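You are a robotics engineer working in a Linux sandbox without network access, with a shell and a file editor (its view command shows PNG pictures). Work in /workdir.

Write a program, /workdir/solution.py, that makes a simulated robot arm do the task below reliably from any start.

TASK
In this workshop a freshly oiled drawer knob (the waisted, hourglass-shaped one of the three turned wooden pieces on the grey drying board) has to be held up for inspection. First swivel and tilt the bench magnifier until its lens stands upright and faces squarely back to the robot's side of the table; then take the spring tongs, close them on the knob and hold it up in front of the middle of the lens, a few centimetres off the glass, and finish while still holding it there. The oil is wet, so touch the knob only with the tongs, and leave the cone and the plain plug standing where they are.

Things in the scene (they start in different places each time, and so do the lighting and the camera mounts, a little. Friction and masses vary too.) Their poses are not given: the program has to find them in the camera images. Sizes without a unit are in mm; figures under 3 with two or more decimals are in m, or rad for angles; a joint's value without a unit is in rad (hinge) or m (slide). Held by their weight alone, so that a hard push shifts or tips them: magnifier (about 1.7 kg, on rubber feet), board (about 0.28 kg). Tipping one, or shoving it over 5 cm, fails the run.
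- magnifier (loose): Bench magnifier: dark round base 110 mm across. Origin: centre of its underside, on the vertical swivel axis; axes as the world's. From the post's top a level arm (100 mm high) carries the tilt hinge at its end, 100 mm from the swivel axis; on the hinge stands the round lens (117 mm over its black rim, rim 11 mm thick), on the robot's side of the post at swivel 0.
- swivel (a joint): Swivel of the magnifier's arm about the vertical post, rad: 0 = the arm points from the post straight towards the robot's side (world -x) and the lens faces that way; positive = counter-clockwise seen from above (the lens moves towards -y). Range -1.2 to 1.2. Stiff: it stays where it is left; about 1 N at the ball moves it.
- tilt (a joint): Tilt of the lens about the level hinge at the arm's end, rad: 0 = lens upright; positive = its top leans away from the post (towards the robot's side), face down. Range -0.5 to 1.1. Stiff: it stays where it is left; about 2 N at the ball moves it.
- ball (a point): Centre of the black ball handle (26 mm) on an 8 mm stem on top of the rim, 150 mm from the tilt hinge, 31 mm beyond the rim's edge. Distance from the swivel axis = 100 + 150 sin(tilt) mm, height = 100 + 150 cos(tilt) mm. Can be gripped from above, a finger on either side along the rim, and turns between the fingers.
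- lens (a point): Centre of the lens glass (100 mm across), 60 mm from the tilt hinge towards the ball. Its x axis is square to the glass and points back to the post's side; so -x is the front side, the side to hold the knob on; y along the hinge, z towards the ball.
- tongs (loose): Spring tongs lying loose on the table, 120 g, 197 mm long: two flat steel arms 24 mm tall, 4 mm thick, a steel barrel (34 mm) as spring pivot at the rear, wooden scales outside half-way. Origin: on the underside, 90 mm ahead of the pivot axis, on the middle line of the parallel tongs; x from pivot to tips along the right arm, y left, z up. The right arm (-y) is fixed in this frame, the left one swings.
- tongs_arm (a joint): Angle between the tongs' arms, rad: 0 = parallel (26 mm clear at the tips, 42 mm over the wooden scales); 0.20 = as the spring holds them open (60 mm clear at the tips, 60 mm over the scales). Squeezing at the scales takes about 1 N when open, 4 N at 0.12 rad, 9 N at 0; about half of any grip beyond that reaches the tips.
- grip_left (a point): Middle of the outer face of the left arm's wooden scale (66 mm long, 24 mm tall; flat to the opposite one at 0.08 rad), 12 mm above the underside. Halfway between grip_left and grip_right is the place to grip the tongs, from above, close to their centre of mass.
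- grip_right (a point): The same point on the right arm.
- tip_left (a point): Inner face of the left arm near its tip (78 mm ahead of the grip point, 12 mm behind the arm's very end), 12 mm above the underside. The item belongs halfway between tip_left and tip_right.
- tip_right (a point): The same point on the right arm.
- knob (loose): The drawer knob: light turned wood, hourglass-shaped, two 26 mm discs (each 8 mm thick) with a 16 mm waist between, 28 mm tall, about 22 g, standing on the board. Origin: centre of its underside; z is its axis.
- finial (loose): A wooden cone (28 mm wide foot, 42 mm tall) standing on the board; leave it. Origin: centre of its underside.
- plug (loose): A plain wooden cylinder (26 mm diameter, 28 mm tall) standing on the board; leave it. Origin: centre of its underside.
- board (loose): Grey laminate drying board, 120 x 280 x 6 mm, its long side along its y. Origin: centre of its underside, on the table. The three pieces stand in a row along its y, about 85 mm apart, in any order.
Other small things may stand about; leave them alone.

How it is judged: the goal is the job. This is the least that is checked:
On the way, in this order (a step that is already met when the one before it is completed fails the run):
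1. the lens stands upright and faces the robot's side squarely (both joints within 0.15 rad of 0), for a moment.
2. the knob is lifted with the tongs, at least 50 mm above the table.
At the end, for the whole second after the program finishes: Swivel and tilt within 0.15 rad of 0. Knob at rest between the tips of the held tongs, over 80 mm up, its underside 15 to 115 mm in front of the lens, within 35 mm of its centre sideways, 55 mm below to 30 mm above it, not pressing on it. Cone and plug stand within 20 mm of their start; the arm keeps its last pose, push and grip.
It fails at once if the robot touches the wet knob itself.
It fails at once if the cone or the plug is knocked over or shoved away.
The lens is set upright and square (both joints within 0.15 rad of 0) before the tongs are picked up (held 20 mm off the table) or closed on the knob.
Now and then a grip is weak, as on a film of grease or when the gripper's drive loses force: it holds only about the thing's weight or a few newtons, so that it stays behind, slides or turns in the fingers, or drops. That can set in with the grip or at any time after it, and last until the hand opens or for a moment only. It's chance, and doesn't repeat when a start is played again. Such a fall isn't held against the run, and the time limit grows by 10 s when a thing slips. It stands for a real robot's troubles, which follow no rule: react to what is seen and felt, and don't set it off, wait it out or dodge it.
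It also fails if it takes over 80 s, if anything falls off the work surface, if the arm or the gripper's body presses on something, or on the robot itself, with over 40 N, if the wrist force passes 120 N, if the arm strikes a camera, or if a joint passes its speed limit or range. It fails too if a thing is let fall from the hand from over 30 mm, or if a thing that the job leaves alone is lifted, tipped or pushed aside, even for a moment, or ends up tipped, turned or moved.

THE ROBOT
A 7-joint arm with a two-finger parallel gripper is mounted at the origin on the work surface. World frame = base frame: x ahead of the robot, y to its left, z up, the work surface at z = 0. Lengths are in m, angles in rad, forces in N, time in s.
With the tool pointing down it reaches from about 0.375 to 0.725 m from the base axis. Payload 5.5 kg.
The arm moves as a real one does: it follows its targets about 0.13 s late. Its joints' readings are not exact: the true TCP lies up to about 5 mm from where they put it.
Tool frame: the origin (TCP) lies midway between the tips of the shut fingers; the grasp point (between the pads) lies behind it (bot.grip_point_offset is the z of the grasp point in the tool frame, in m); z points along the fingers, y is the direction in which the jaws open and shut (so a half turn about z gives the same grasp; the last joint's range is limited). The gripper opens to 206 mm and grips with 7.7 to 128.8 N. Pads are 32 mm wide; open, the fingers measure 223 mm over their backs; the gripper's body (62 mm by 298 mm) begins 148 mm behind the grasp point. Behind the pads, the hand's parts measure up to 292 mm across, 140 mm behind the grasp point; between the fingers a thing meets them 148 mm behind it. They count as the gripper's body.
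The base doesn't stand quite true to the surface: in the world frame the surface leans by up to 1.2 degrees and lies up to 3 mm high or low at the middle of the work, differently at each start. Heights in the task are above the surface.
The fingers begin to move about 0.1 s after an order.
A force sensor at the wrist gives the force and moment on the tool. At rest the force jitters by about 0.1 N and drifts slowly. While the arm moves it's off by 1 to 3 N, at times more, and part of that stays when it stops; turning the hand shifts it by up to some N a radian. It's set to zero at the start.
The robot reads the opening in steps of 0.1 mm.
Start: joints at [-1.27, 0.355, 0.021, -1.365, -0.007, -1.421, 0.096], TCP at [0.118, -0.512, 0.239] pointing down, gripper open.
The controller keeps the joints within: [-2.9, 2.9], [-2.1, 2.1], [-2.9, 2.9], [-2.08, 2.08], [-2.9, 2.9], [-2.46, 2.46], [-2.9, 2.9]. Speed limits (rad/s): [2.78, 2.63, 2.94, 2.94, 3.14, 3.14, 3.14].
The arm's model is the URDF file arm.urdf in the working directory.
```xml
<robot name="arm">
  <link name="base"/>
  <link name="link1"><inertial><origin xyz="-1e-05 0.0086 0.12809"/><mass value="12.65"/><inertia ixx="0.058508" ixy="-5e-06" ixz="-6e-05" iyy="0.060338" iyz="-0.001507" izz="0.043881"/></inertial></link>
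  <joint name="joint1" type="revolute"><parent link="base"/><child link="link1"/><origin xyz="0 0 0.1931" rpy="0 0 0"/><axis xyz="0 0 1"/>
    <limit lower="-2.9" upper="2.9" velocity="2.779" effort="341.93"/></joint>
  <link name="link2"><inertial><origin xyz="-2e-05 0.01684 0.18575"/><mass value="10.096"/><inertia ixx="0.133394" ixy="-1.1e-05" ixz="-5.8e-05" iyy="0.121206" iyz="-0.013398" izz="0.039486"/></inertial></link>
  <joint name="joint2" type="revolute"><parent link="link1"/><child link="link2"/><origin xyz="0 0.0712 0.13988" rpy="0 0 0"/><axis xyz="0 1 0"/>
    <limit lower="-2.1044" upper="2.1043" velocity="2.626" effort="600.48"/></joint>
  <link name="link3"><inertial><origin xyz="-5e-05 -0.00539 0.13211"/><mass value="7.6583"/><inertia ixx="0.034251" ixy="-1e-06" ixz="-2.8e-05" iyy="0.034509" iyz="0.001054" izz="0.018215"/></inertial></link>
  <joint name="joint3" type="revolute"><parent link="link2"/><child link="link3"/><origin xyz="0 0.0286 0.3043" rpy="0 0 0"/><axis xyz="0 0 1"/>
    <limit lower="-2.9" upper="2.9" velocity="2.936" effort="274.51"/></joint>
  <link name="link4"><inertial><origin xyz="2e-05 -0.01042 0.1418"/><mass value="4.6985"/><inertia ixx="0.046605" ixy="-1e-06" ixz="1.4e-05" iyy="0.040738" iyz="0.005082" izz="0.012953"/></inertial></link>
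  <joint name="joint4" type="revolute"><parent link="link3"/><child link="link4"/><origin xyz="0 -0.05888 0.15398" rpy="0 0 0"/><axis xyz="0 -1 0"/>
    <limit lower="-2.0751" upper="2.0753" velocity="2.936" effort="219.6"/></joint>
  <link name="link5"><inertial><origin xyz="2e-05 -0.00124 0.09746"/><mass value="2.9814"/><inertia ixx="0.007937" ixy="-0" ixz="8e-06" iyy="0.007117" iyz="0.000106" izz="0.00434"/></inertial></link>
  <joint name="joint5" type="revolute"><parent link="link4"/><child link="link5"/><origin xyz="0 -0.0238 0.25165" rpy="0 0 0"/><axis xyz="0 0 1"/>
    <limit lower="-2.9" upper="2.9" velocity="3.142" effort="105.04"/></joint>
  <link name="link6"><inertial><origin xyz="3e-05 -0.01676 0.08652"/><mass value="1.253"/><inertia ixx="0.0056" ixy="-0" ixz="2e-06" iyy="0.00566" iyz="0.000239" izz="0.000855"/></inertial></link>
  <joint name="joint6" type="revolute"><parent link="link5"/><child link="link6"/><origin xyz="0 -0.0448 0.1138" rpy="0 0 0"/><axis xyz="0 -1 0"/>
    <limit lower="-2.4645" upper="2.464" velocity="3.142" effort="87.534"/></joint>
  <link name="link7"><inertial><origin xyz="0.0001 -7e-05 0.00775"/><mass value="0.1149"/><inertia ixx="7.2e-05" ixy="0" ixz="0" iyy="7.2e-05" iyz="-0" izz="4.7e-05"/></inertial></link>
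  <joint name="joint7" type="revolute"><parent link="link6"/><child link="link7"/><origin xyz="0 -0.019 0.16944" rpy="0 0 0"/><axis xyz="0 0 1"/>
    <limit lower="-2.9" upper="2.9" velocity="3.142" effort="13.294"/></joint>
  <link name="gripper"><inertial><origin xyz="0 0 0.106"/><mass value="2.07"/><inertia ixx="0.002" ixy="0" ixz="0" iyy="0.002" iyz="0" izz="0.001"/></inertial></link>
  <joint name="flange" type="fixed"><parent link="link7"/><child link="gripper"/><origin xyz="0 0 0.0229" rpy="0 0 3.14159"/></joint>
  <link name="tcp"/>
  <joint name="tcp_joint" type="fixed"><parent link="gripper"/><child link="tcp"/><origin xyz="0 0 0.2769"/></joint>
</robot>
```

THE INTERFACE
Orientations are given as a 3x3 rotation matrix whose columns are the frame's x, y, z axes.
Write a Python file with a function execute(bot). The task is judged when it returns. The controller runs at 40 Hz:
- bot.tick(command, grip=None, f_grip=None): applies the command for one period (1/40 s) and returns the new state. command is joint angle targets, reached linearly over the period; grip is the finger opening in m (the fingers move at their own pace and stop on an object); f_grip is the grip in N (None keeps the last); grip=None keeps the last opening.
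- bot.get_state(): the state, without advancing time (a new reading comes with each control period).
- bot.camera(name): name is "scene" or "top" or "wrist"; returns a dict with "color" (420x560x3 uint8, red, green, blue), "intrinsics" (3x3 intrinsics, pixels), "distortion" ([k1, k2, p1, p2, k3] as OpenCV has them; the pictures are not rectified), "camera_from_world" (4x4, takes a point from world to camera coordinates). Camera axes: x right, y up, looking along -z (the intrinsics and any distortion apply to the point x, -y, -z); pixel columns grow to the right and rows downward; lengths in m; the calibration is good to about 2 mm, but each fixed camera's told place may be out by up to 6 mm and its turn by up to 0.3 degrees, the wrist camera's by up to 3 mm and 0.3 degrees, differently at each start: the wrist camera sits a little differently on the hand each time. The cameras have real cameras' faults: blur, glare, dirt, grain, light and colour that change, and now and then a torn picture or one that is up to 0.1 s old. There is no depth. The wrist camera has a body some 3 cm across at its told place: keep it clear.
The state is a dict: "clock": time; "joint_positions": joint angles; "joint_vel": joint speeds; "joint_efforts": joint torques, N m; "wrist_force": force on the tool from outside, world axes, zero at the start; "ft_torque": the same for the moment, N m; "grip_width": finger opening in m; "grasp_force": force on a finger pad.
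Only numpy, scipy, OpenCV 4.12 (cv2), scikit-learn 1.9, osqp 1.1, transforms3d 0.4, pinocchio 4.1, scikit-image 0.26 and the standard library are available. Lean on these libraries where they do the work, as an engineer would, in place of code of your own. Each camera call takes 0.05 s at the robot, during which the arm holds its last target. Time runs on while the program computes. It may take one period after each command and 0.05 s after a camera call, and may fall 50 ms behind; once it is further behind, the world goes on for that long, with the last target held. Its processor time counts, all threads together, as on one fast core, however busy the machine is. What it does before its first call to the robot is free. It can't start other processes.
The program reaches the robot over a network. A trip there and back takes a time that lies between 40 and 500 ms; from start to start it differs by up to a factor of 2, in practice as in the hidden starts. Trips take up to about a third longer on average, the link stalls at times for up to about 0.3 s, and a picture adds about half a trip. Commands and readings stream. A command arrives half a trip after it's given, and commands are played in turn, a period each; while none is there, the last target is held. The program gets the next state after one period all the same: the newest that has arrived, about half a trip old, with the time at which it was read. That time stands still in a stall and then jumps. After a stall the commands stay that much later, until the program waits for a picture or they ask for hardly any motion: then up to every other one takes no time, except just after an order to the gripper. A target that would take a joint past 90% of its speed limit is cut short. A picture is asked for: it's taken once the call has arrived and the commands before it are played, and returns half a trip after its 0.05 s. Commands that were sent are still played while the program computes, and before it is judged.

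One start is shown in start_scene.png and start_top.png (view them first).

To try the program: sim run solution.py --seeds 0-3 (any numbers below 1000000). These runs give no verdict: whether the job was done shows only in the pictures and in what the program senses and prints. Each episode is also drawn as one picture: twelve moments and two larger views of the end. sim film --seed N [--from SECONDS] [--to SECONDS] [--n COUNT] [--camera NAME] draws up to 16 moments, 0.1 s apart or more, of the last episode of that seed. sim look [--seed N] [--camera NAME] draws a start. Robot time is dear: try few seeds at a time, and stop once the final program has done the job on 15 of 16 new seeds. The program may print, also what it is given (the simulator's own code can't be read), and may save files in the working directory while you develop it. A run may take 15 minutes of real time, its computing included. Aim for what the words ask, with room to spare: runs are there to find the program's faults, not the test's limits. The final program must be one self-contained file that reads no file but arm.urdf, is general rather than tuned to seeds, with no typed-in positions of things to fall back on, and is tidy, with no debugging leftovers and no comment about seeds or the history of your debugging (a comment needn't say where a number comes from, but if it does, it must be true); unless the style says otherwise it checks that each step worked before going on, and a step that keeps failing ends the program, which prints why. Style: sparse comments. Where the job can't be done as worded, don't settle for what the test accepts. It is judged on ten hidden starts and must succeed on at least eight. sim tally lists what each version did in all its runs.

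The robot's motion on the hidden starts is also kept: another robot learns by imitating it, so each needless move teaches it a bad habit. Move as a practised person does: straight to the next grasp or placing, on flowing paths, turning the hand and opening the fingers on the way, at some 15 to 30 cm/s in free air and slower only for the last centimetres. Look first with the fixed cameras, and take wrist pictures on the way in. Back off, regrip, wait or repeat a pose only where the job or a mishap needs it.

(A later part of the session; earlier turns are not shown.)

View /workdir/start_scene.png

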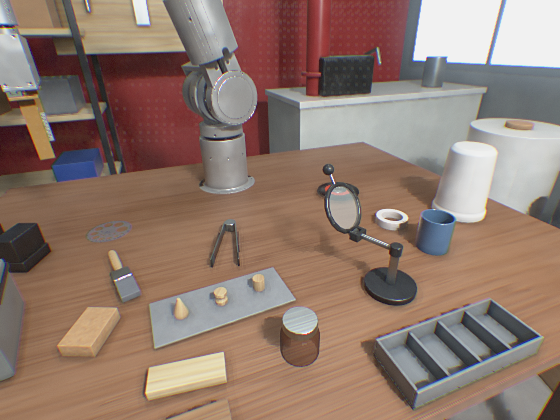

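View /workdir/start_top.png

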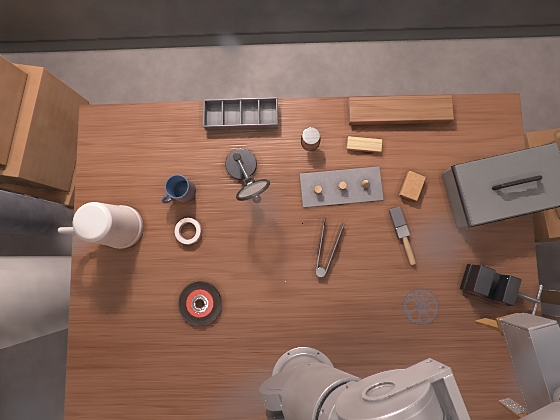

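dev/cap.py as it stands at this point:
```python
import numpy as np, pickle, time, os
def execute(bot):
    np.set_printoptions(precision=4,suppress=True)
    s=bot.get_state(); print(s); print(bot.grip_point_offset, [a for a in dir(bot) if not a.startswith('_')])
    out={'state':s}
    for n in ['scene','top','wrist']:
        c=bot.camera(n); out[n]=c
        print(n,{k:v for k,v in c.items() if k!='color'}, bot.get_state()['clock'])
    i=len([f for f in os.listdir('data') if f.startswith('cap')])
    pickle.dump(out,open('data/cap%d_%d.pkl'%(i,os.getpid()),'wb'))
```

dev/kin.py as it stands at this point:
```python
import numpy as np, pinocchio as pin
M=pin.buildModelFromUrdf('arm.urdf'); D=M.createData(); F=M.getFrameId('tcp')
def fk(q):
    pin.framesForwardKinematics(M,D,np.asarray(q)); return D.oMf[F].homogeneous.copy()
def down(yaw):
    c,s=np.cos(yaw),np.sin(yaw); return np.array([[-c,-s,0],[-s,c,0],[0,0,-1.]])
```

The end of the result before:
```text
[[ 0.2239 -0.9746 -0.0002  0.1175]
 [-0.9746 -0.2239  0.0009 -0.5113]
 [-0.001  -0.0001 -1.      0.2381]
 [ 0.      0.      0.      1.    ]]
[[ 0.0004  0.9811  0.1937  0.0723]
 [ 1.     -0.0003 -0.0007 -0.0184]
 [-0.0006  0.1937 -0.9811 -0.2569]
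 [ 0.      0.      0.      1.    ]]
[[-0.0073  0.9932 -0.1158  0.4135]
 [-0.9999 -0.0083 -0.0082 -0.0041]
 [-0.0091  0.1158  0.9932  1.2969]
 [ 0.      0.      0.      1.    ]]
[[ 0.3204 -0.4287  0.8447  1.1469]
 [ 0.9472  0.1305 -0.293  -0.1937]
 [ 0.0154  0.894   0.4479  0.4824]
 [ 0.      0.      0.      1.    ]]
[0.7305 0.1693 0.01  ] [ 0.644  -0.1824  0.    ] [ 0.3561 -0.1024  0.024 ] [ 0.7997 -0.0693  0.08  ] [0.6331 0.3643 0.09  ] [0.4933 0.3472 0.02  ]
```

```bash
cd /workdir; cat > dev/cap.py <<'E'
import numpy as np, pickle, time, os, pinocchio as pin
M=pin.buildModelFromUrdf('arm.urdf'); D=M.createData(); F=M.getFrameId('tcp')
def down(yaw):
    c,s=np.cos(yaw),np.sin(yaw); return np.array([[c,s,0],[s,-c,0],[0,0,-1.]])
def ik(q,p,yaw):
    q=q.copy(); R=down(yaw)
    for i in range(30):
        pin.framesForwardKinematics(M,D,q); T=D.oMf[F]
        e=np.r_[p-T.translation,pin.log3(R@T.rotation.T)]
        J=pin.computeFrameJacobian(M,D,q,F,pin.LOCAL_WORLD_ALIGNED)
        q+=np.linalg.solve(np.vstack([J,np.eye(7)[2]]),np.r_[e,-0.02*q[2]])
        if np.abs(e).max()<1e-5: break
    return q
def execute(bot):
    s=bot.get_state(); q=s['joint_positions'].copy()
    out=[]
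    def snap(n):
        t=bot.get_state()['clock']; c=bot.camera(n); c['name']=n; c['state']=bot.get_state(); out.append(c); print(n,t,c['state']['clock'],end='; ')
    snap('top'); snap('scene')
    pin.framesForwardKinematics(M,D,q); T=D.oMf[F]
    cur=np.r_[T.translation,np.arctan2(T.rotation[1,0],T.rotation[0,0])]
    def go(g,dur,grip,bulge=0):
        nonlocal q,cur
        n=int(dur*40)
        for i in range(1,n+1):
            u=i/n; u=u**3*(10-15*u+6*u*u); x=cur+(np.array(g)-cur)*u
            x[0]+=bulge*4*u*(1-u)
            q=ik(q,x[:3],x[3]); bot.tick(q,grip)
        cur=np.array(g)
        for i in range(8): bot.tick(q,grip)
    go([.56,.08,.32,.5],3,.08,.1); snap('wrist')
    go([.47,-.12,.32,0],1.2,.1)
    go([.46,-.12,.10,0],1.2,.1); snap('wrist'); snap('scene'); snap('top')
    go([.52,-.14,.075,0],.8,.05); snap('wrist')
    print(q)
    i=len([f for f in os.listdir('data') if f.startswith('c_')])
    pickle.dump(out,open('data/c_%d.pkl'%(int(abs(out[0]['camera_from_world'][0,3])*1e6)),'wb'))
E
sim run dev/cap.py --seeds 0-7; ls data pics
```

```text
seed 0: ran (9.72 s)
  peaks (forces smoothed over 0.04 s; joint_speed as a share of its limit): {'wrist_N': 2.46, 'joint_speed': 0.37}
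  printed:
    top 0.0 0.15; scene 0.15 0.375; wrist 3.5833 3.775; wrist 6.5667 6.7917; scene 6.7917 6.9833; top 6.9833 7.175; wrist 8.1833 8.375; [-1.76203254e-01  5.09635738e-01  4.13002082e-08 -1.60400820e+00
     -2.35315612e-08 -1.02794871e+00 -1.76200552e-01]
seed 1: ran (9.51 s)
  peaks (forces smoothed over 0.04 s; joint_speed as a share of its limit): {'wrist_N': 2.44, 'joint_speed': 0.36}
  printed:
    top 0.0 0.125; scene 0.125 0.3; wrist 3.5 3.6833; wrist 6.4833 6.65; scene 6.65 6.825; top 6.825 6.9917; wrist 7.9917 8.1667; [-1.76203254e-01  5.09635738e-01  4.12617916e-08 -1.60400820e+00
     -2.35096726e-08 -1.02794871e+00 -1.76200552e-01]
seed 2: ran (10.02 s)
  peaks (forces smoothed over 0.04 s; joint_speed as a share of its limit): {'wrist_N': 2.44, 'joint_speed': 0.36}
  printed:
    top 0.0 0.175; scene 0.175 0.4083; wrist 3.5917 3.8833; wrist 6.6833 6.9417; scene 6.9417 7.1667; top 7.1667 7.4167; wrist 8.4083 8.6583; [-1.76203254e-01  5.09635738e-01  4.12921994e-08 -1.60400820e+00
     -2.35269980e-08 -1.02794871e+00 -1.76200552e-01]
seed 3: ran (10.1 s)
  peaks (forces smoothed over 0.04 s; joint_speed as a share of its limit): {'wrist_N': 2.42, 'joint_speed': 0.37}
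  printed:
    top 0.0 0.175; scene 0.175 0.4167; wrist 3.6167 3.875; wrist 6.6833 6.9333; scene 6.9333 7.1833; top 7.1833 7.4833; wrist 8.475 8.7333; [-1.76203254e-01  5.09635738e-01  4.12930188e-08 -1.60400820e+00
     -2.35274649e-08 -1.02794871e+00 -1.76200552e-01]
seed 4: ran (9.7 s)
  peaks (forces smoothed over 0.04 s; joint_speed as a share of its limit): {'wrist_N': 2.56, 'joint_speed': 0.37}
  printed:
    top 0.0 0.1583; scene 0.1583 0.35; wrist 3.5417 3.75; wrist 6.55 6.75; scene 6.75 6.9417; top 6.9417 7.1583; wrist 8.15 8.35; [-1.76203254e-01  5.09635738e-01  4.12723614e-08 -1.60400820e+00
     -2.35156950e-08 -1.02794871e+00 -1.76200552e-01]
seed 5: ran (10.02 s)
  peaks (forces smoothed over 0.04 s; joint_speed as a share of its limit): {'wrist_N': 2.7, 'joint_speed': 0.37}
  printed:
    top 0.0 0.1833; scene 0.1833 0.4083; wrist 3.6167 3.8583; wrist 6.6667 6.925; scene 6.925 7.15; top 7.15 7.4083; wrist 8.4083 8.6667; [-1.76203254e-01  5.09635738e-01  4.12800263e-08 -1.60400820e+00
     -2.35200622e-08 -1.02794871e+00 -1.76200552e-01]
seed 6: ran (10.02 s)
  peaks (forces smoothed over 0.04 s; joint_speed as a share of its limit): {'wrist_N': 3.7, 'joint_speed': 0.37}
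  printed:
    top 0.0 0.1667; scene 0.1667 0.3917; wrist 3.5917 3.9; wrist 6.7083 6.95; scene 6.95 7.175; top 7.175 7.4167; wrist 8.4167 8.6667; [-1.76203254e-01  5.09635738e-01  4.12652944e-08 -1.60400820e+00
     -2.35116684e-08 -1.02794871e+00 -1.76200552e-01]
seed 7: ran (9.84 s)
  peaks (forces smoothed over 0.04 s; joint_speed as a share of its limit): {'wrist_N': 4.75, 'joint_speed': 0.37}
  printed:
    top 0.0 0.1583; scene 0.1583 0.3917; wrist 3.6 3.8167; wrist 6.6167 6.85; scene 6.85 7.05; top 7.05 7.2667; wrist 8.2667 8.4833; [-1.76203254e-01  5.09635738e-01  4.12858276e-08 -1.60400820e+00
     -2.35233676e-08 -1.02794871e+00 -1.76200552e-01]
seed 0 drawn, picture: /workdir/pics/film_9_0.png
seed 1 drawn, picture: /workdir/pics/film_9_1.png
seed 2 drawn, picture: /workdir/pics/film_9_2.png
seed 3 drawn, picture: /workdir/pics/film_9_3.png
seed 4 drawn, picture: /workdir/pics/film_9_4.png
seed 5 drawn, picture: /workdir/pics/film_9_5.png
seed 6 drawn, picture: /workdir/pics/film_9_6.png
seed 7 drawn, picture: /workdir/pics/film_9_7.png
8 run
data:
c_10726.pkl
c_16633.pkl
c_16842.pkl
c_21638.pkl
c_22001.pkl
c_2605.pkl
c_3159.pkl
c_33059.pkl
cap0_1718.pkl
m1.png
m2.png
t.png

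pics:
film_9_0.png
film_9_1.png
film_9_2.png
film_9_3.png
film_9_4.png
film_9_5.png
film_9_6.png
film_9_7.png
look_1.png
look_10.png
look_11.png
look_12.png
look_13.png
look_2.png
look_3.png
look_4.png
look_5.png
look_6.png
look_7.png
look_8.png
look_9.png
```

```bash
cd /workdir; python3 -c "
import cv2,numpy as np,pickle,glob
fs=sorted(glob.glob('data/c_*'))
D=[pickle.load(open(f,'rb')) for f in fs]
cv2.imwrite('data/m1.png',np.vstack([np.hstack([d[i]['color'] for i in (2,3,6)]) for d in D[:3]])[...,::-1])
cv2.imwrite('data/m2.png',np.vstack([np.hstack([d[i]['color'] for i in (2,3,6)]) for d in D[3:6]])[...,::-1])
cv2.imwrite('data/m3.png',np.vstack([np.hstack([d[i]['color'] for i in (4,5,3)]) for d in D[6:]])[...,::-1])
"
```

View /workdir/data/m1.png

View /workdir/data/m2.png

View /workdir/data/m3.png

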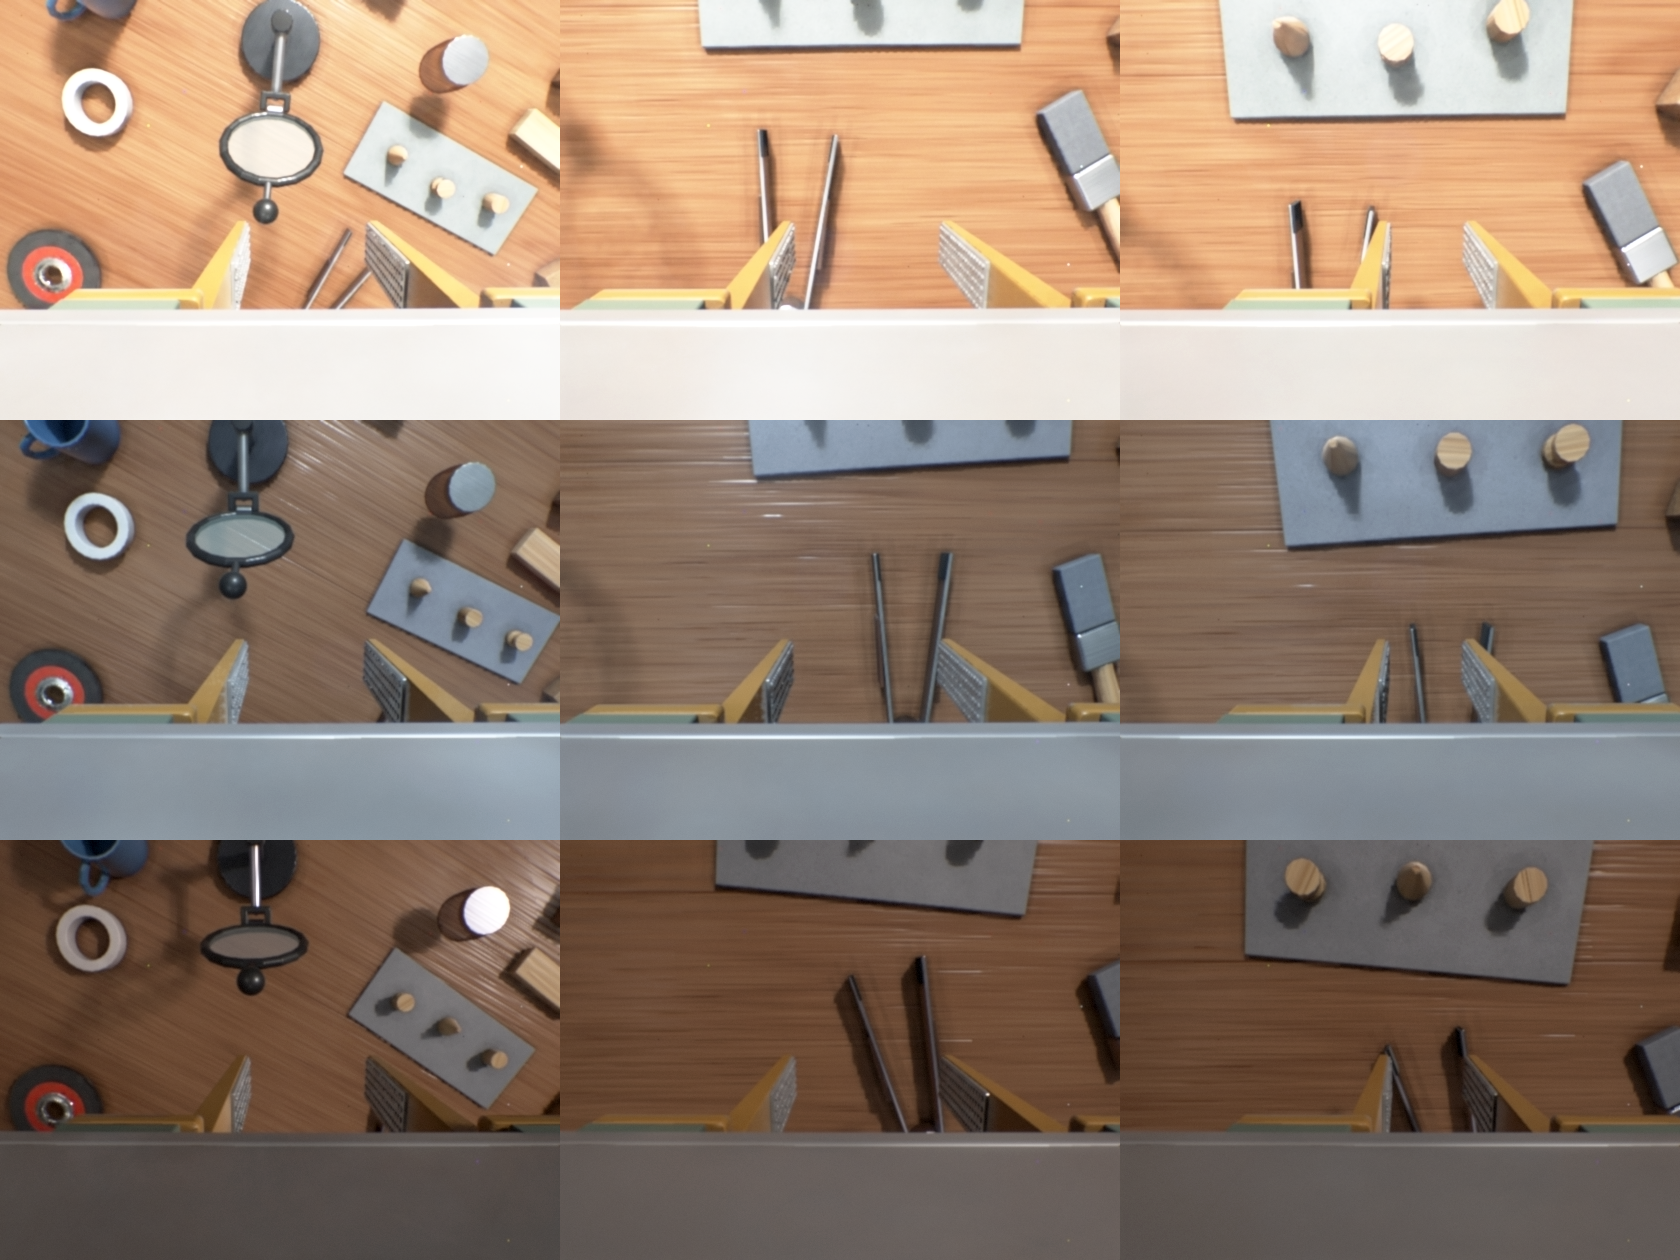

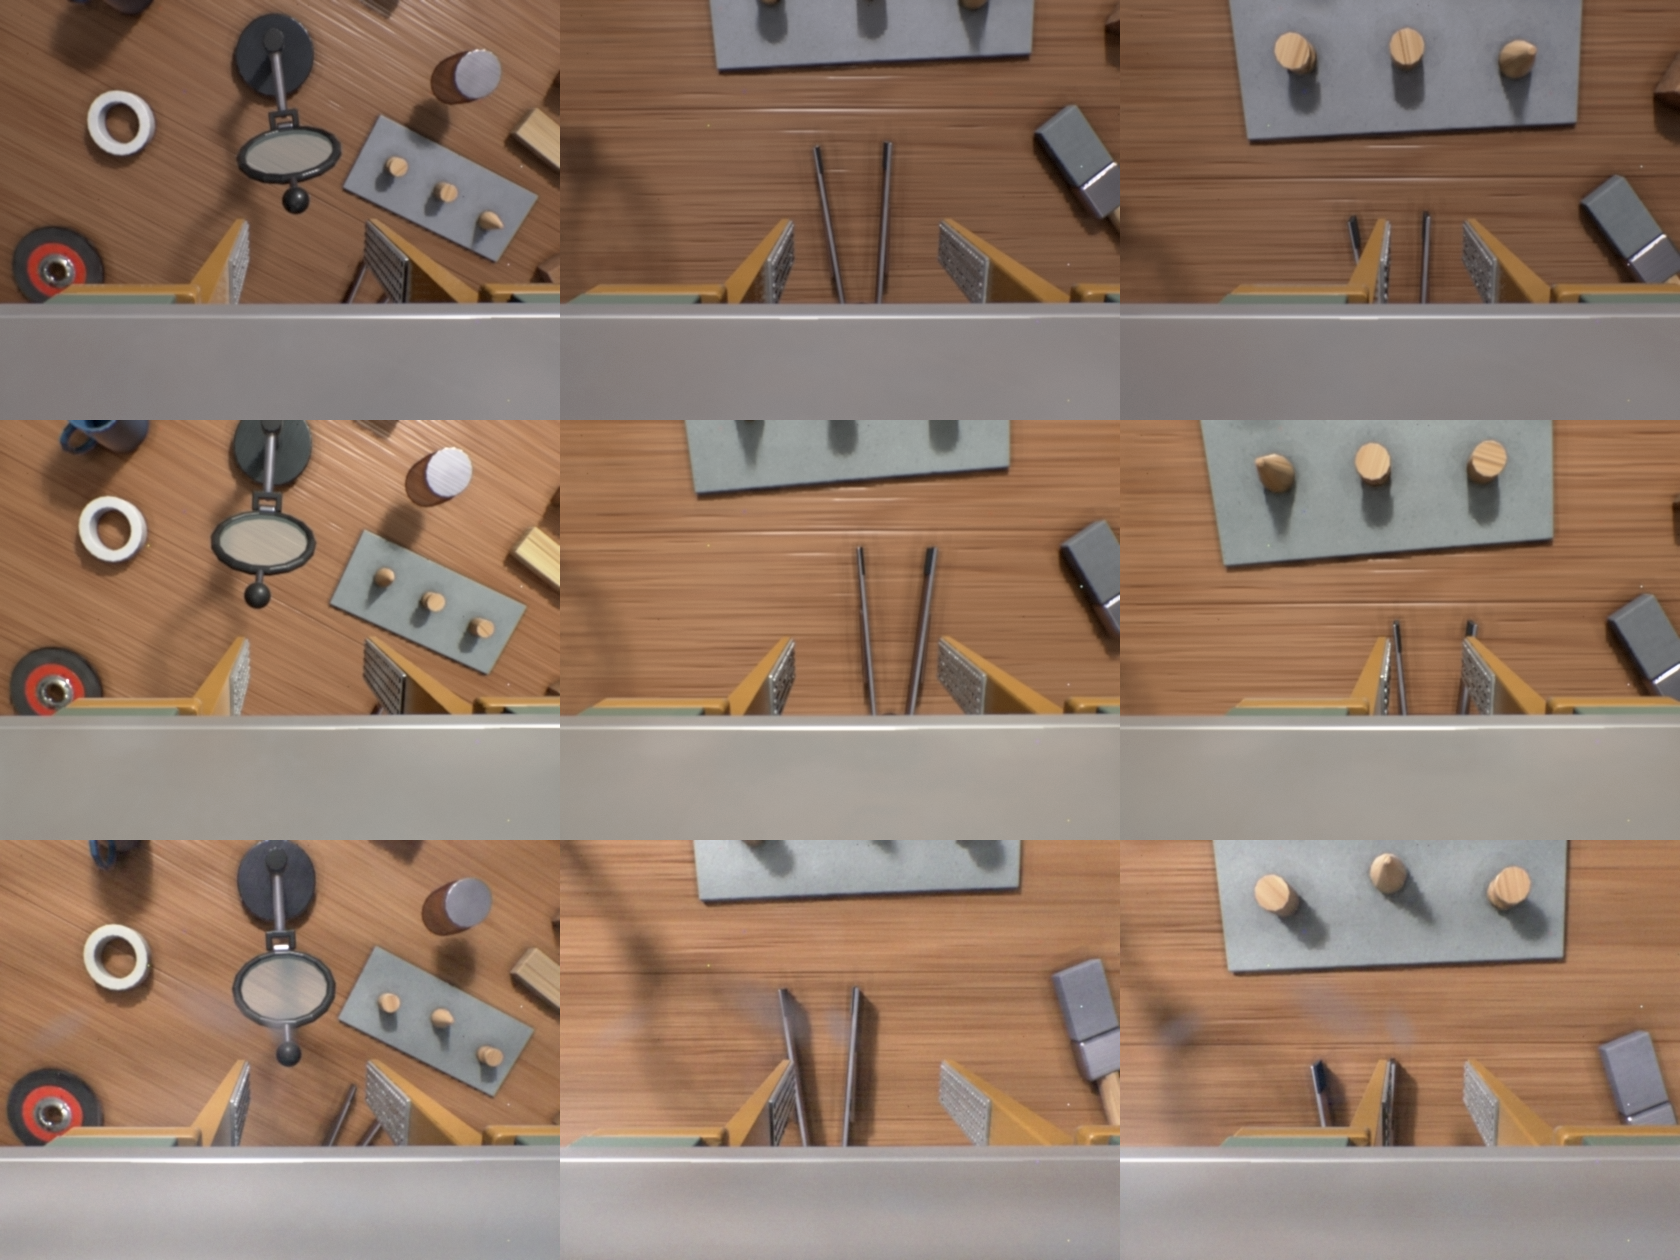

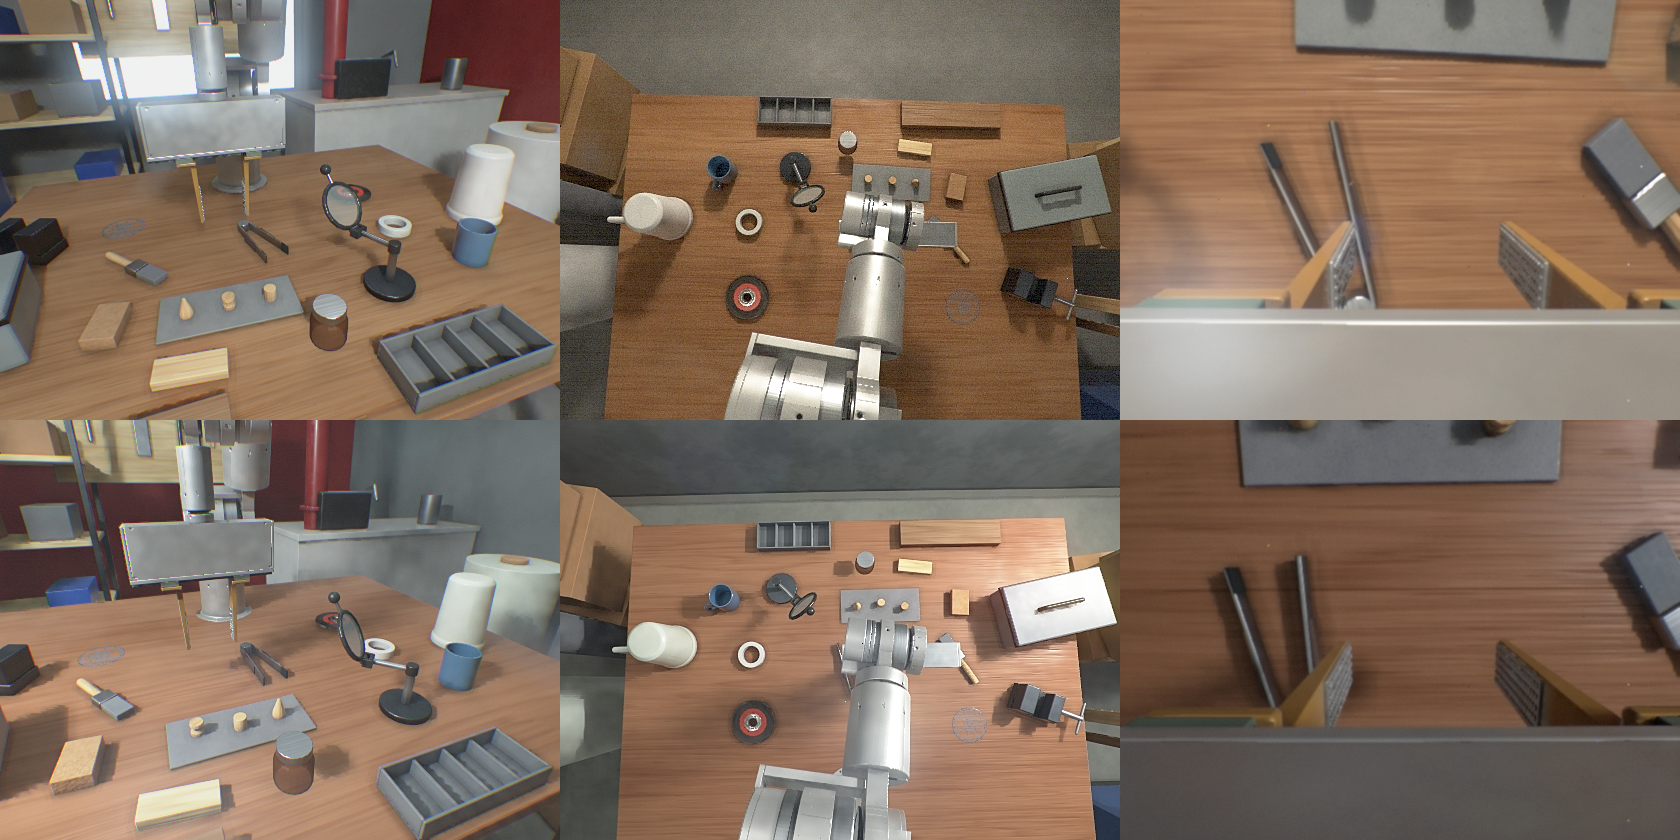

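```bash
cd /workdir; python3 - <<'E'
import sys; sys.path.insert(0,'dev')
from kin import *
import pickle,glob,cv2
np.set_printoptions(precision=4,suppress=True,linewidth=150)
fs=sorted(glob.glob('data/c_*'))
D=[pickle.load(open(f,'rb')) for f in fs]
for d in D:
  for i in (2,3,6):
    c=d[i];T=fk(c['state']['joint_positions']); X=np.linalg.inv(T)@np.linalg.inv(c['camera_from_world'])
    print(X[:3,3],X[:3,2],X[:3,0],c['intrinsics'][[0,1,0,1],[0,1,2,2]],c['state']['grip_width'],T[:3,3])
up=lambda im,k:cv2.resize(im,None,fx=k,fy=k,interpolation=cv2.INTER_CUBIC)
cv2.imwrite('data/m1.png',np.vstack([np.hstack([up(d[1]['color'][150:320,130:440],3) for d in D[i:i+2]]) for i in (0,2,4)])[...,::-1])
cv2.imwrite('data/m2.png',np.vstack([np.hstack([up(d[0]['color'][135:295,200:400],4) for d in D[i:i+2]]) for i in (0,2)])[...,::-1])
cv2.imwrite('data/m3.png',np.vstack([np.hstack([up(d[3]['color'][110:320,190:450],3) for d in D[i:i+2]]) for i in (0,4)])[...,::-1])
E
```

View /workdir/data/m1.png

View /workdir/data/m2.png

View /workdir/data/m3.png

```text
[ 0.0722 -0.0184 -0.2568] [ 0.1937 -0.0007 -0.9811] [ 0.0004  1.     -0.0006] [378.35  378.175 280.375 209.85 ] 0.079981 [0.5599 0.0791 0.32  ]
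[ 0.0722 -0.0187 -0.2572] [ 0.1933 -0.0008 -0.9811] [ 0.0007  1.     -0.0007] [378.35  378.175 280.375 209.85 ] 0.09994600000000001 [ 0.4598 -0.1196  0.1009]
[ 0.0725 -0.0184 -0.2569] [ 0.1929 -0.0008 -0.9812] [ 0.0004  1.     -0.0008] [378.35  378.175 280.375 209.85 ] 0.049973000000000004 [ 0.5202 -0.1401  0.0741]
[ 0.0723 -0.0184 -0.2568] [ 0.1936 -0.0006 -0.9811] [ 0.      1.     -0.0006] [378.35  378.175 280.375 209.85 ] 0.079981 [0.5598 0.0792 0.32  ]
[ 0.0722 -0.0189 -0.2574] [ 0.1935 -0.0008 -0.9811] [ 0.0009  1.     -0.0006] [378.35  378.175 280.375 209.85 ] 0.09994600000000001 [ 0.4598 -0.1198  0.1009]
[ 0.0724 -0.0184 -0.2569] [ 0.1931 -0.0008 -0.9812] [ 0.0004  1.     -0.0007] [378.35  378.175 280.375 209.85 ] 0.049973000000000004 [ 0.5201 -0.1403  0.0741]
[ 0.0722 -0.0184 -0.2568] [ 0.1938 -0.001  -0.981 ] [ 0.0003  1.     -0.0009] [378.35  378.175 280.375 209.85 ] 0.079981 [0.5599 0.0792 0.32  ]
[ 0.0721 -0.0191 -0.2575] [ 0.1936 -0.0008 -0.9811] [ 0.001   1.     -0.0006] [378.35  378.175 280.375 209.85 ] 0.09994600000000001 [ 0.4596 -0.1197  0.1008]
[ 0.0724 -0.0184 -0.2569] [ 0.1931 -0.0008 -0.9812] [ 0.0004  1.     -0.0007] [378.35  378.175 280.375 209.85 ] 0.049973000000000004 [ 0.5201 -0.1402  0.0741]
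[ 0.0722 -0.0184 -0.2568] [ 0.1937 -0.0007 -0.9811] [ 0.0004  1.     -0.0006] [378.35  378.175 280.375 209.85 ] 0.079981 [0.56  0.079 0.32 ]
[ 0.0722 -0.0187 -0.2572] [ 0.1934 -0.0008 -0.9811] [ 0.0007  1.     -0.0007] [378.35  378.175 280.375 209.85 ] 0.09994600000000001 [ 0.4598 -0.1197  0.1009]
[ 0.0726 -0.0184 -0.2569] [ 0.1923 -0.0009 -0.9813] [ 0.0003  1.     -0.0009] [378.35  378.175 280.375 209.85 ] 0.049973000000000004 [ 0.5199 -0.1401  0.0742]
[ 0.0722 -0.0184 -0.2568] [ 0.1937 -0.0007 -0.9811] [ 0.0004  1.     -0.0006] [378.35  378.175 280.375 209.85 ] 0.079981 [0.5599 0.0791 0.32  ]
[ 0.0714 -0.0187 -0.2576] [ 0.1961 -0.0002 -0.9806] [-0.      1.     -0.0002] [378.35  378.175 280.375 209.85 ] 0.09994600000000001 [ 0.4599 -0.119   0.1012]
[ 0.0725 -0.0184 -0.2569] [ 0.1928 -0.0008 -0.9812] [ 0.0003  1.     -0.0008] [378.35  378.175 280.375 209.85 ] 0.049973000000000004 [ 0.5202 -0.14    0.0741]
[ 0.0723 -0.0184 -0.2568] [ 0.1935 -0.0006 -0.9811] [ 0.0001  1.     -0.0006] [378.35  378.175 280.375 209.85 ] 0.079981 [0.5599 0.0791 0.32  ]
[ 0.0722 -0.0188 -0.2572] [ 0.1933 -0.0008 -0.9811] [ 0.0008  1.     -0.0007] [378.35  378.175 280.375 209.85 ] 0.09994600000000001 [ 0.4598 -0.1198  0.1009]
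[ 0.0726 -0.0184 -0.257 ] [ 0.1923 -0.0009 -0.9813] [ 0.0003  1.     -0.0009] [378.35  378.175 280.375 209.85 ] 0.049973000000000004 [ 0.5202 -0.1404  0.0741]
[ 0.0722 -0.0184 -0.2568] [ 0.1937 -0.0006 -0.9811] [ 0.0003  1.     -0.0006] [378.35  378.175 280.375 209.85 ] 0.079981 [0.5599 0.0793 0.32  ]
[ 0.0722 -0.019  -0.2574] [ 0.1934 -0.0008 -0.9811] [ 0.001   1.     -0.0006] [378.35  378.175 280.375 209.85 ] 0.09994600000000001 [ 0.4598 -0.1198  0.1009]
[ 0.0724 -0.0184 -0.2569] [ 0.1931 -0.0008 -0.9812] [ 0.0004  1.     -0.0007] [378.35  378.175 280.375 209.85 ] 0.049973000000000004 [ 0.5201 -0.1402  0.0741]
[ 0.0722 -0.0184 -0.2568] [ 0.1937 -0.0007 -0.9811] [ 0.0004  1.     -0.0006] [378.35  378.175 280.375 209.85 ] 0.079981 [0.5599 0.0792 0.32  ]
[ 0.0722 -0.0187 -0.2571] [ 0.1935 -0.0008 -0.9811] [ 0.0007  1.     -0.0006] [378.35  378.175 280.375 209.85 ] 0.09994600000000001 [ 0.4596 -0.1202  0.1011]
[ 0.0724 -0.0184 -0.2569] [ 0.1932 -0.0011 -0.9812] [ 0.0006  1.     -0.001 ] [378.35  378.175 280.375 209.85 ] 0.049973000000000004 [ 0.5202 -0.1401  0.0741]
```

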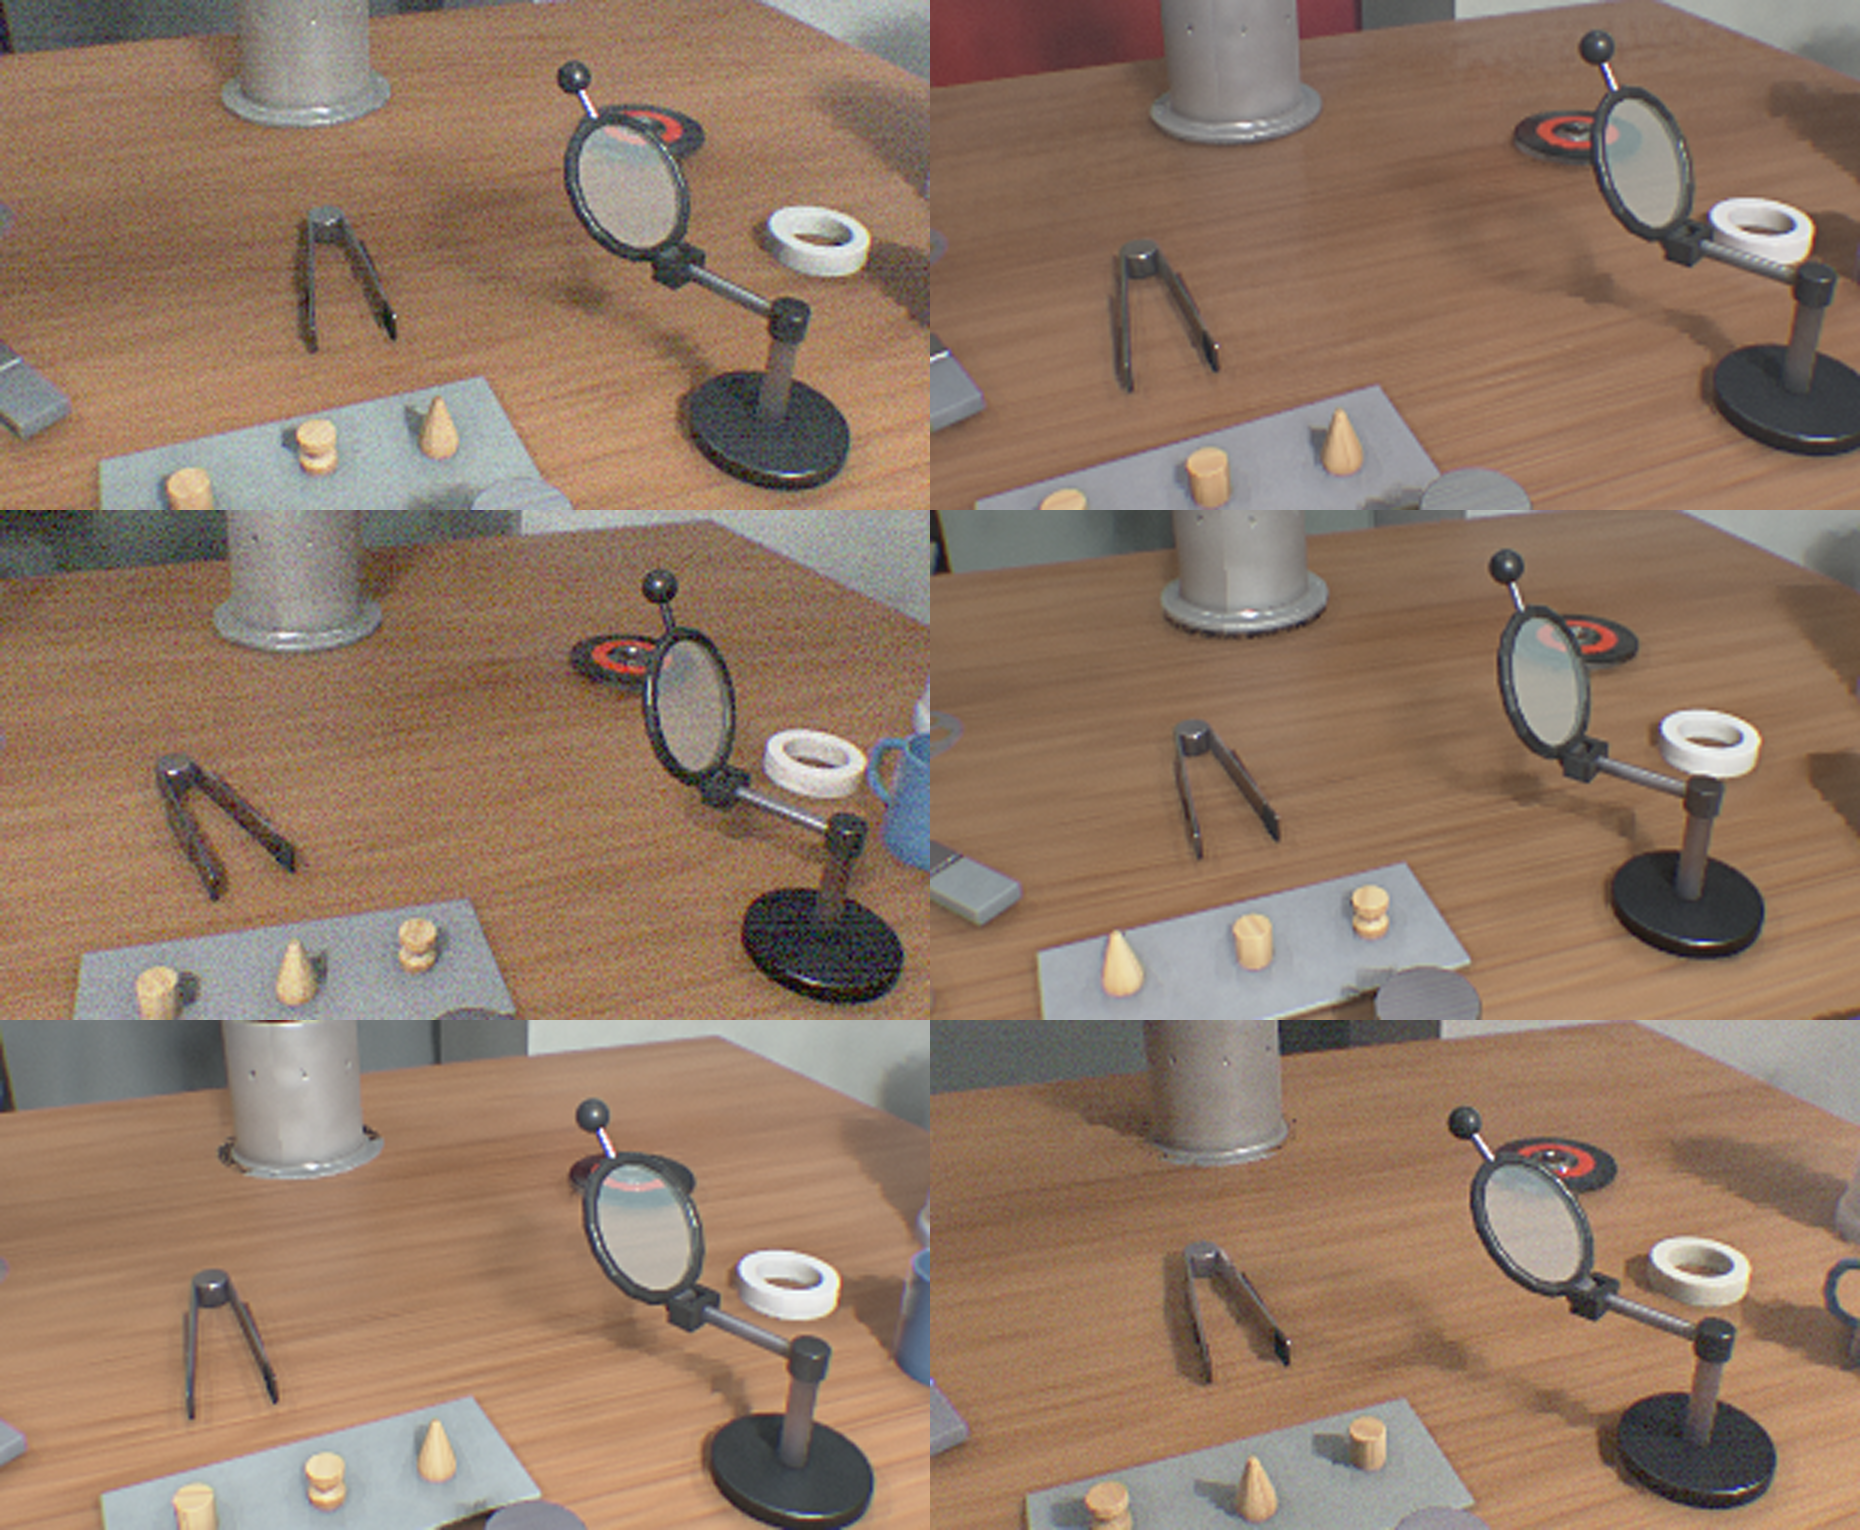

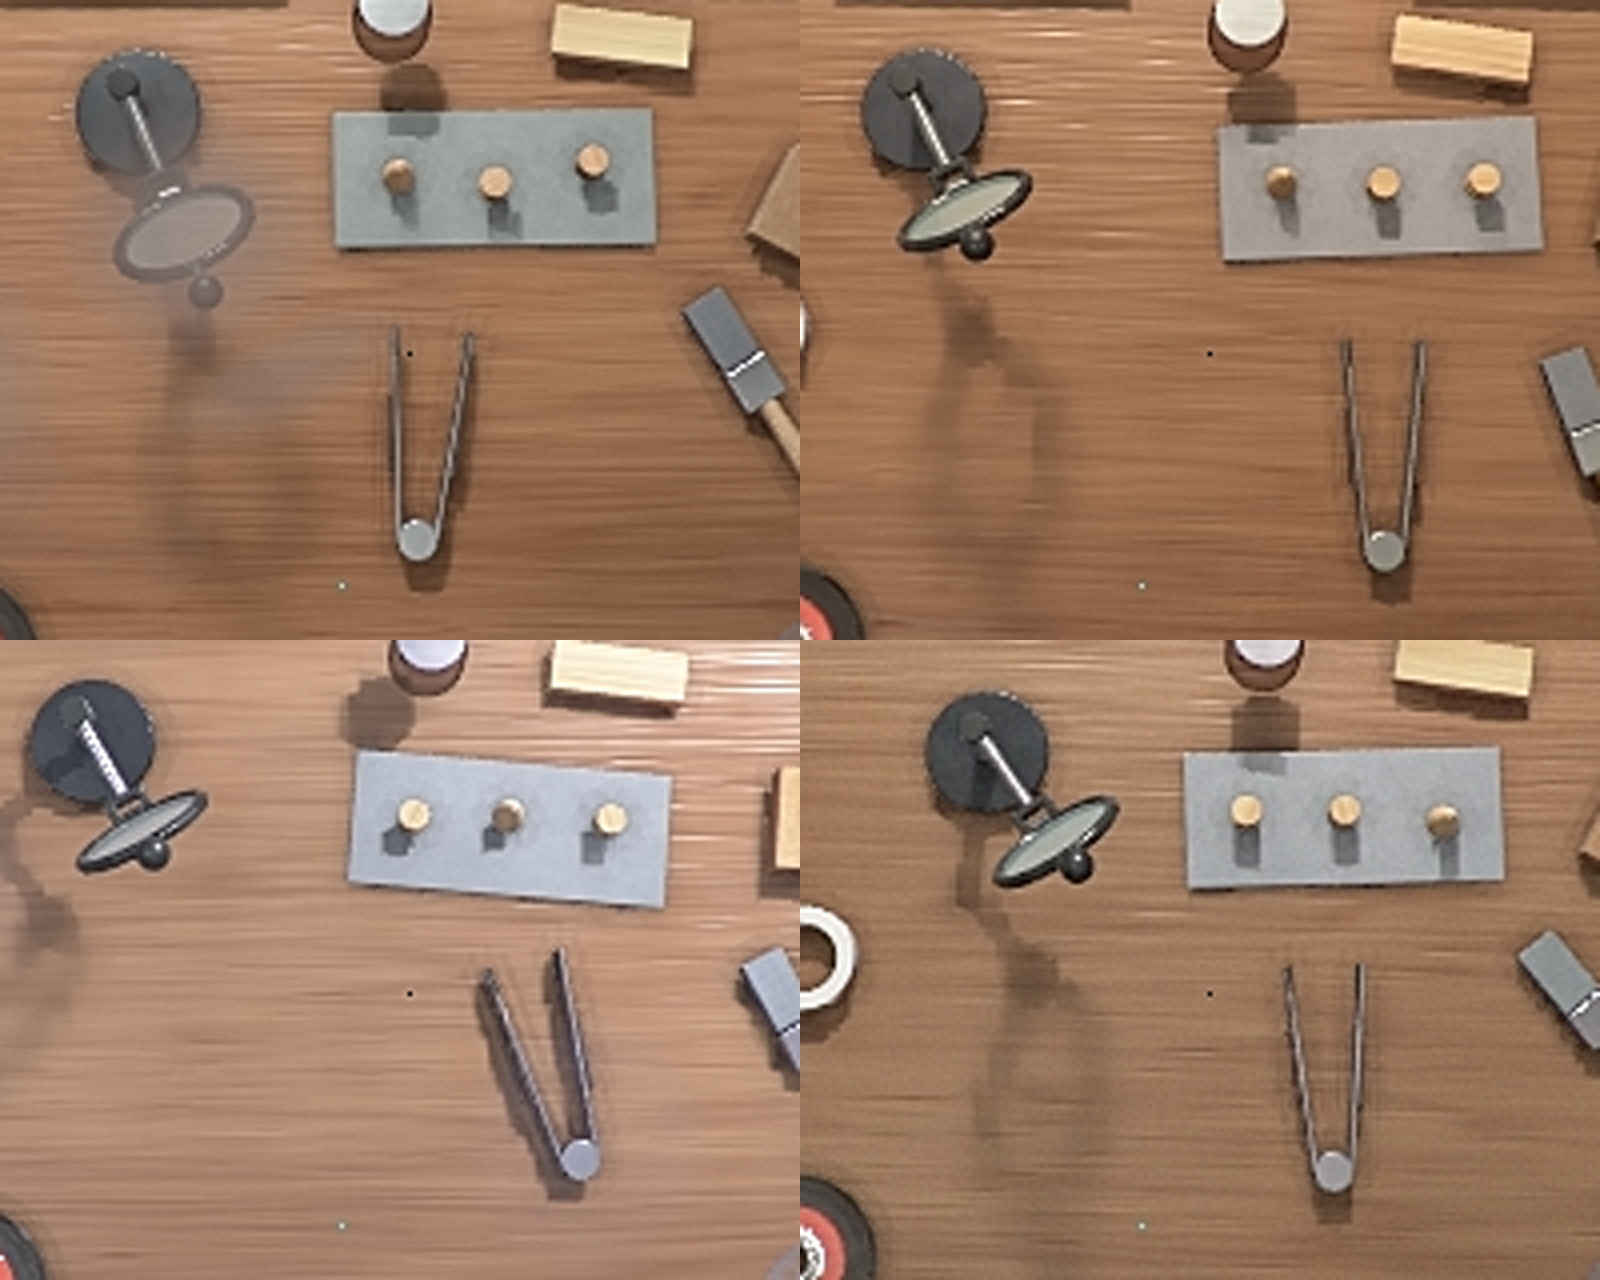

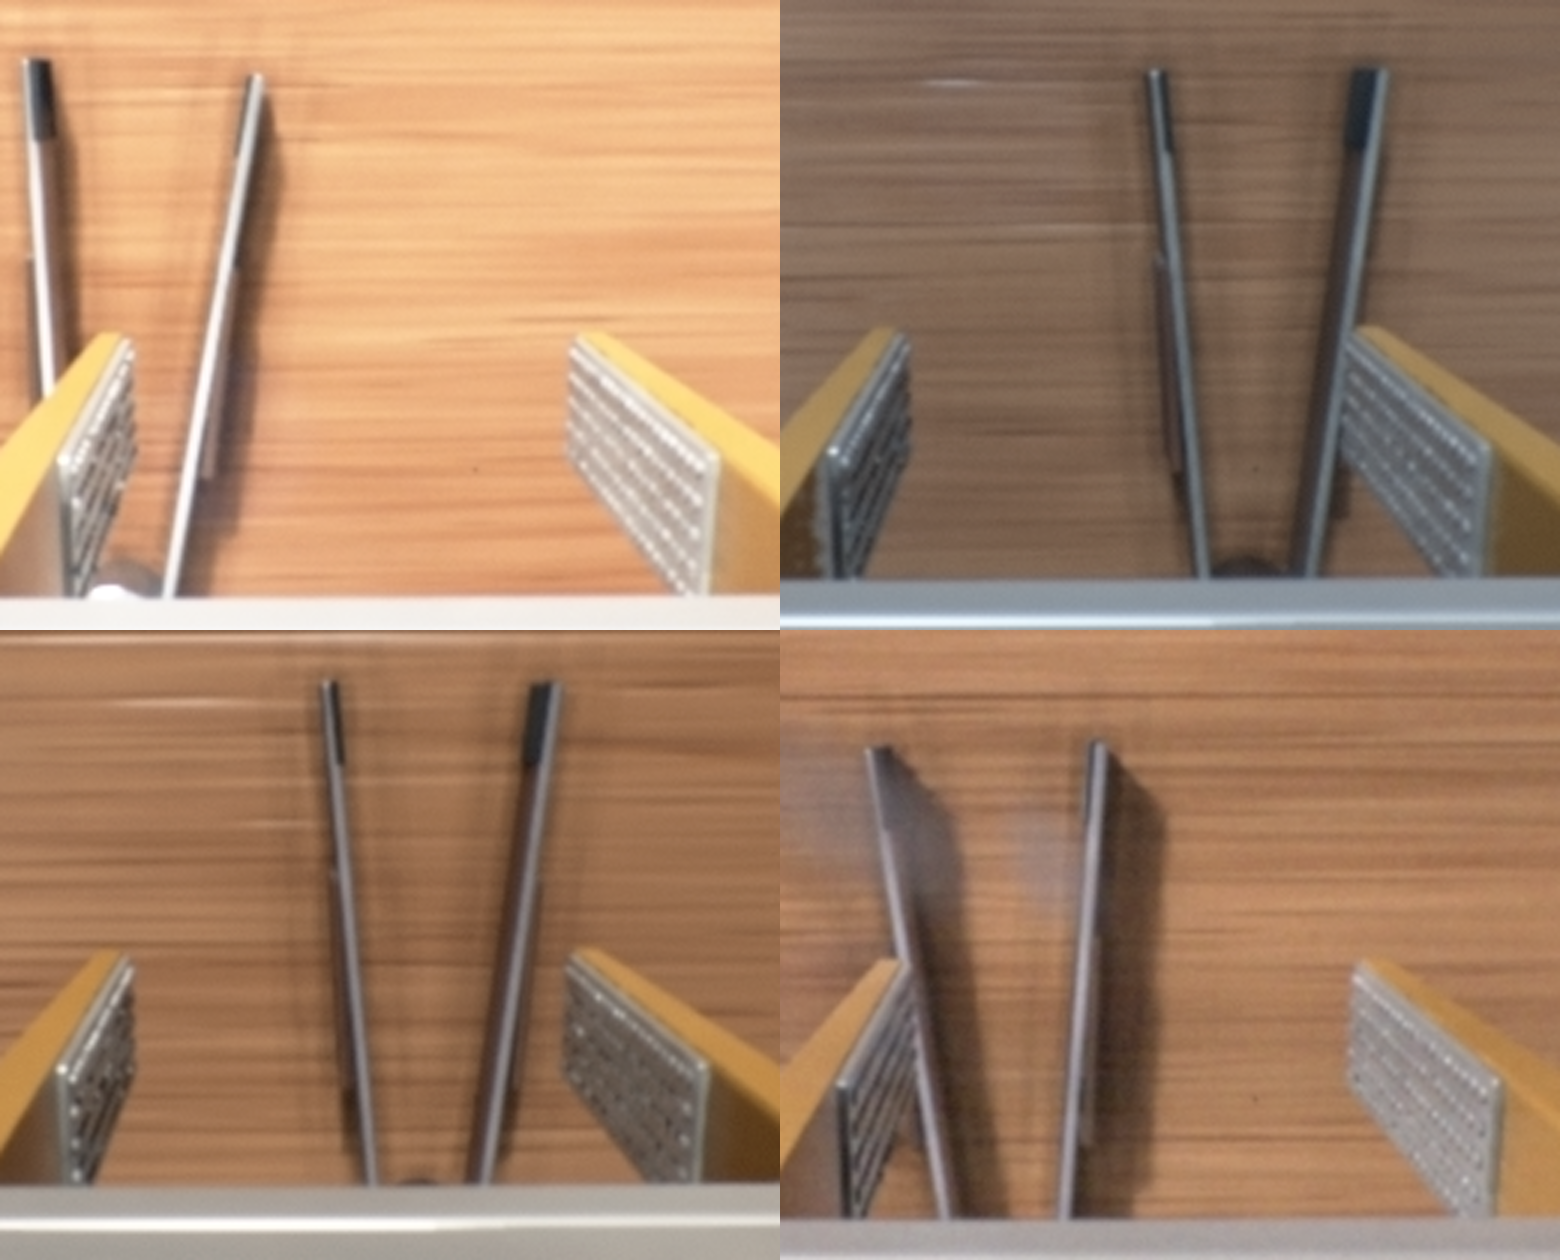

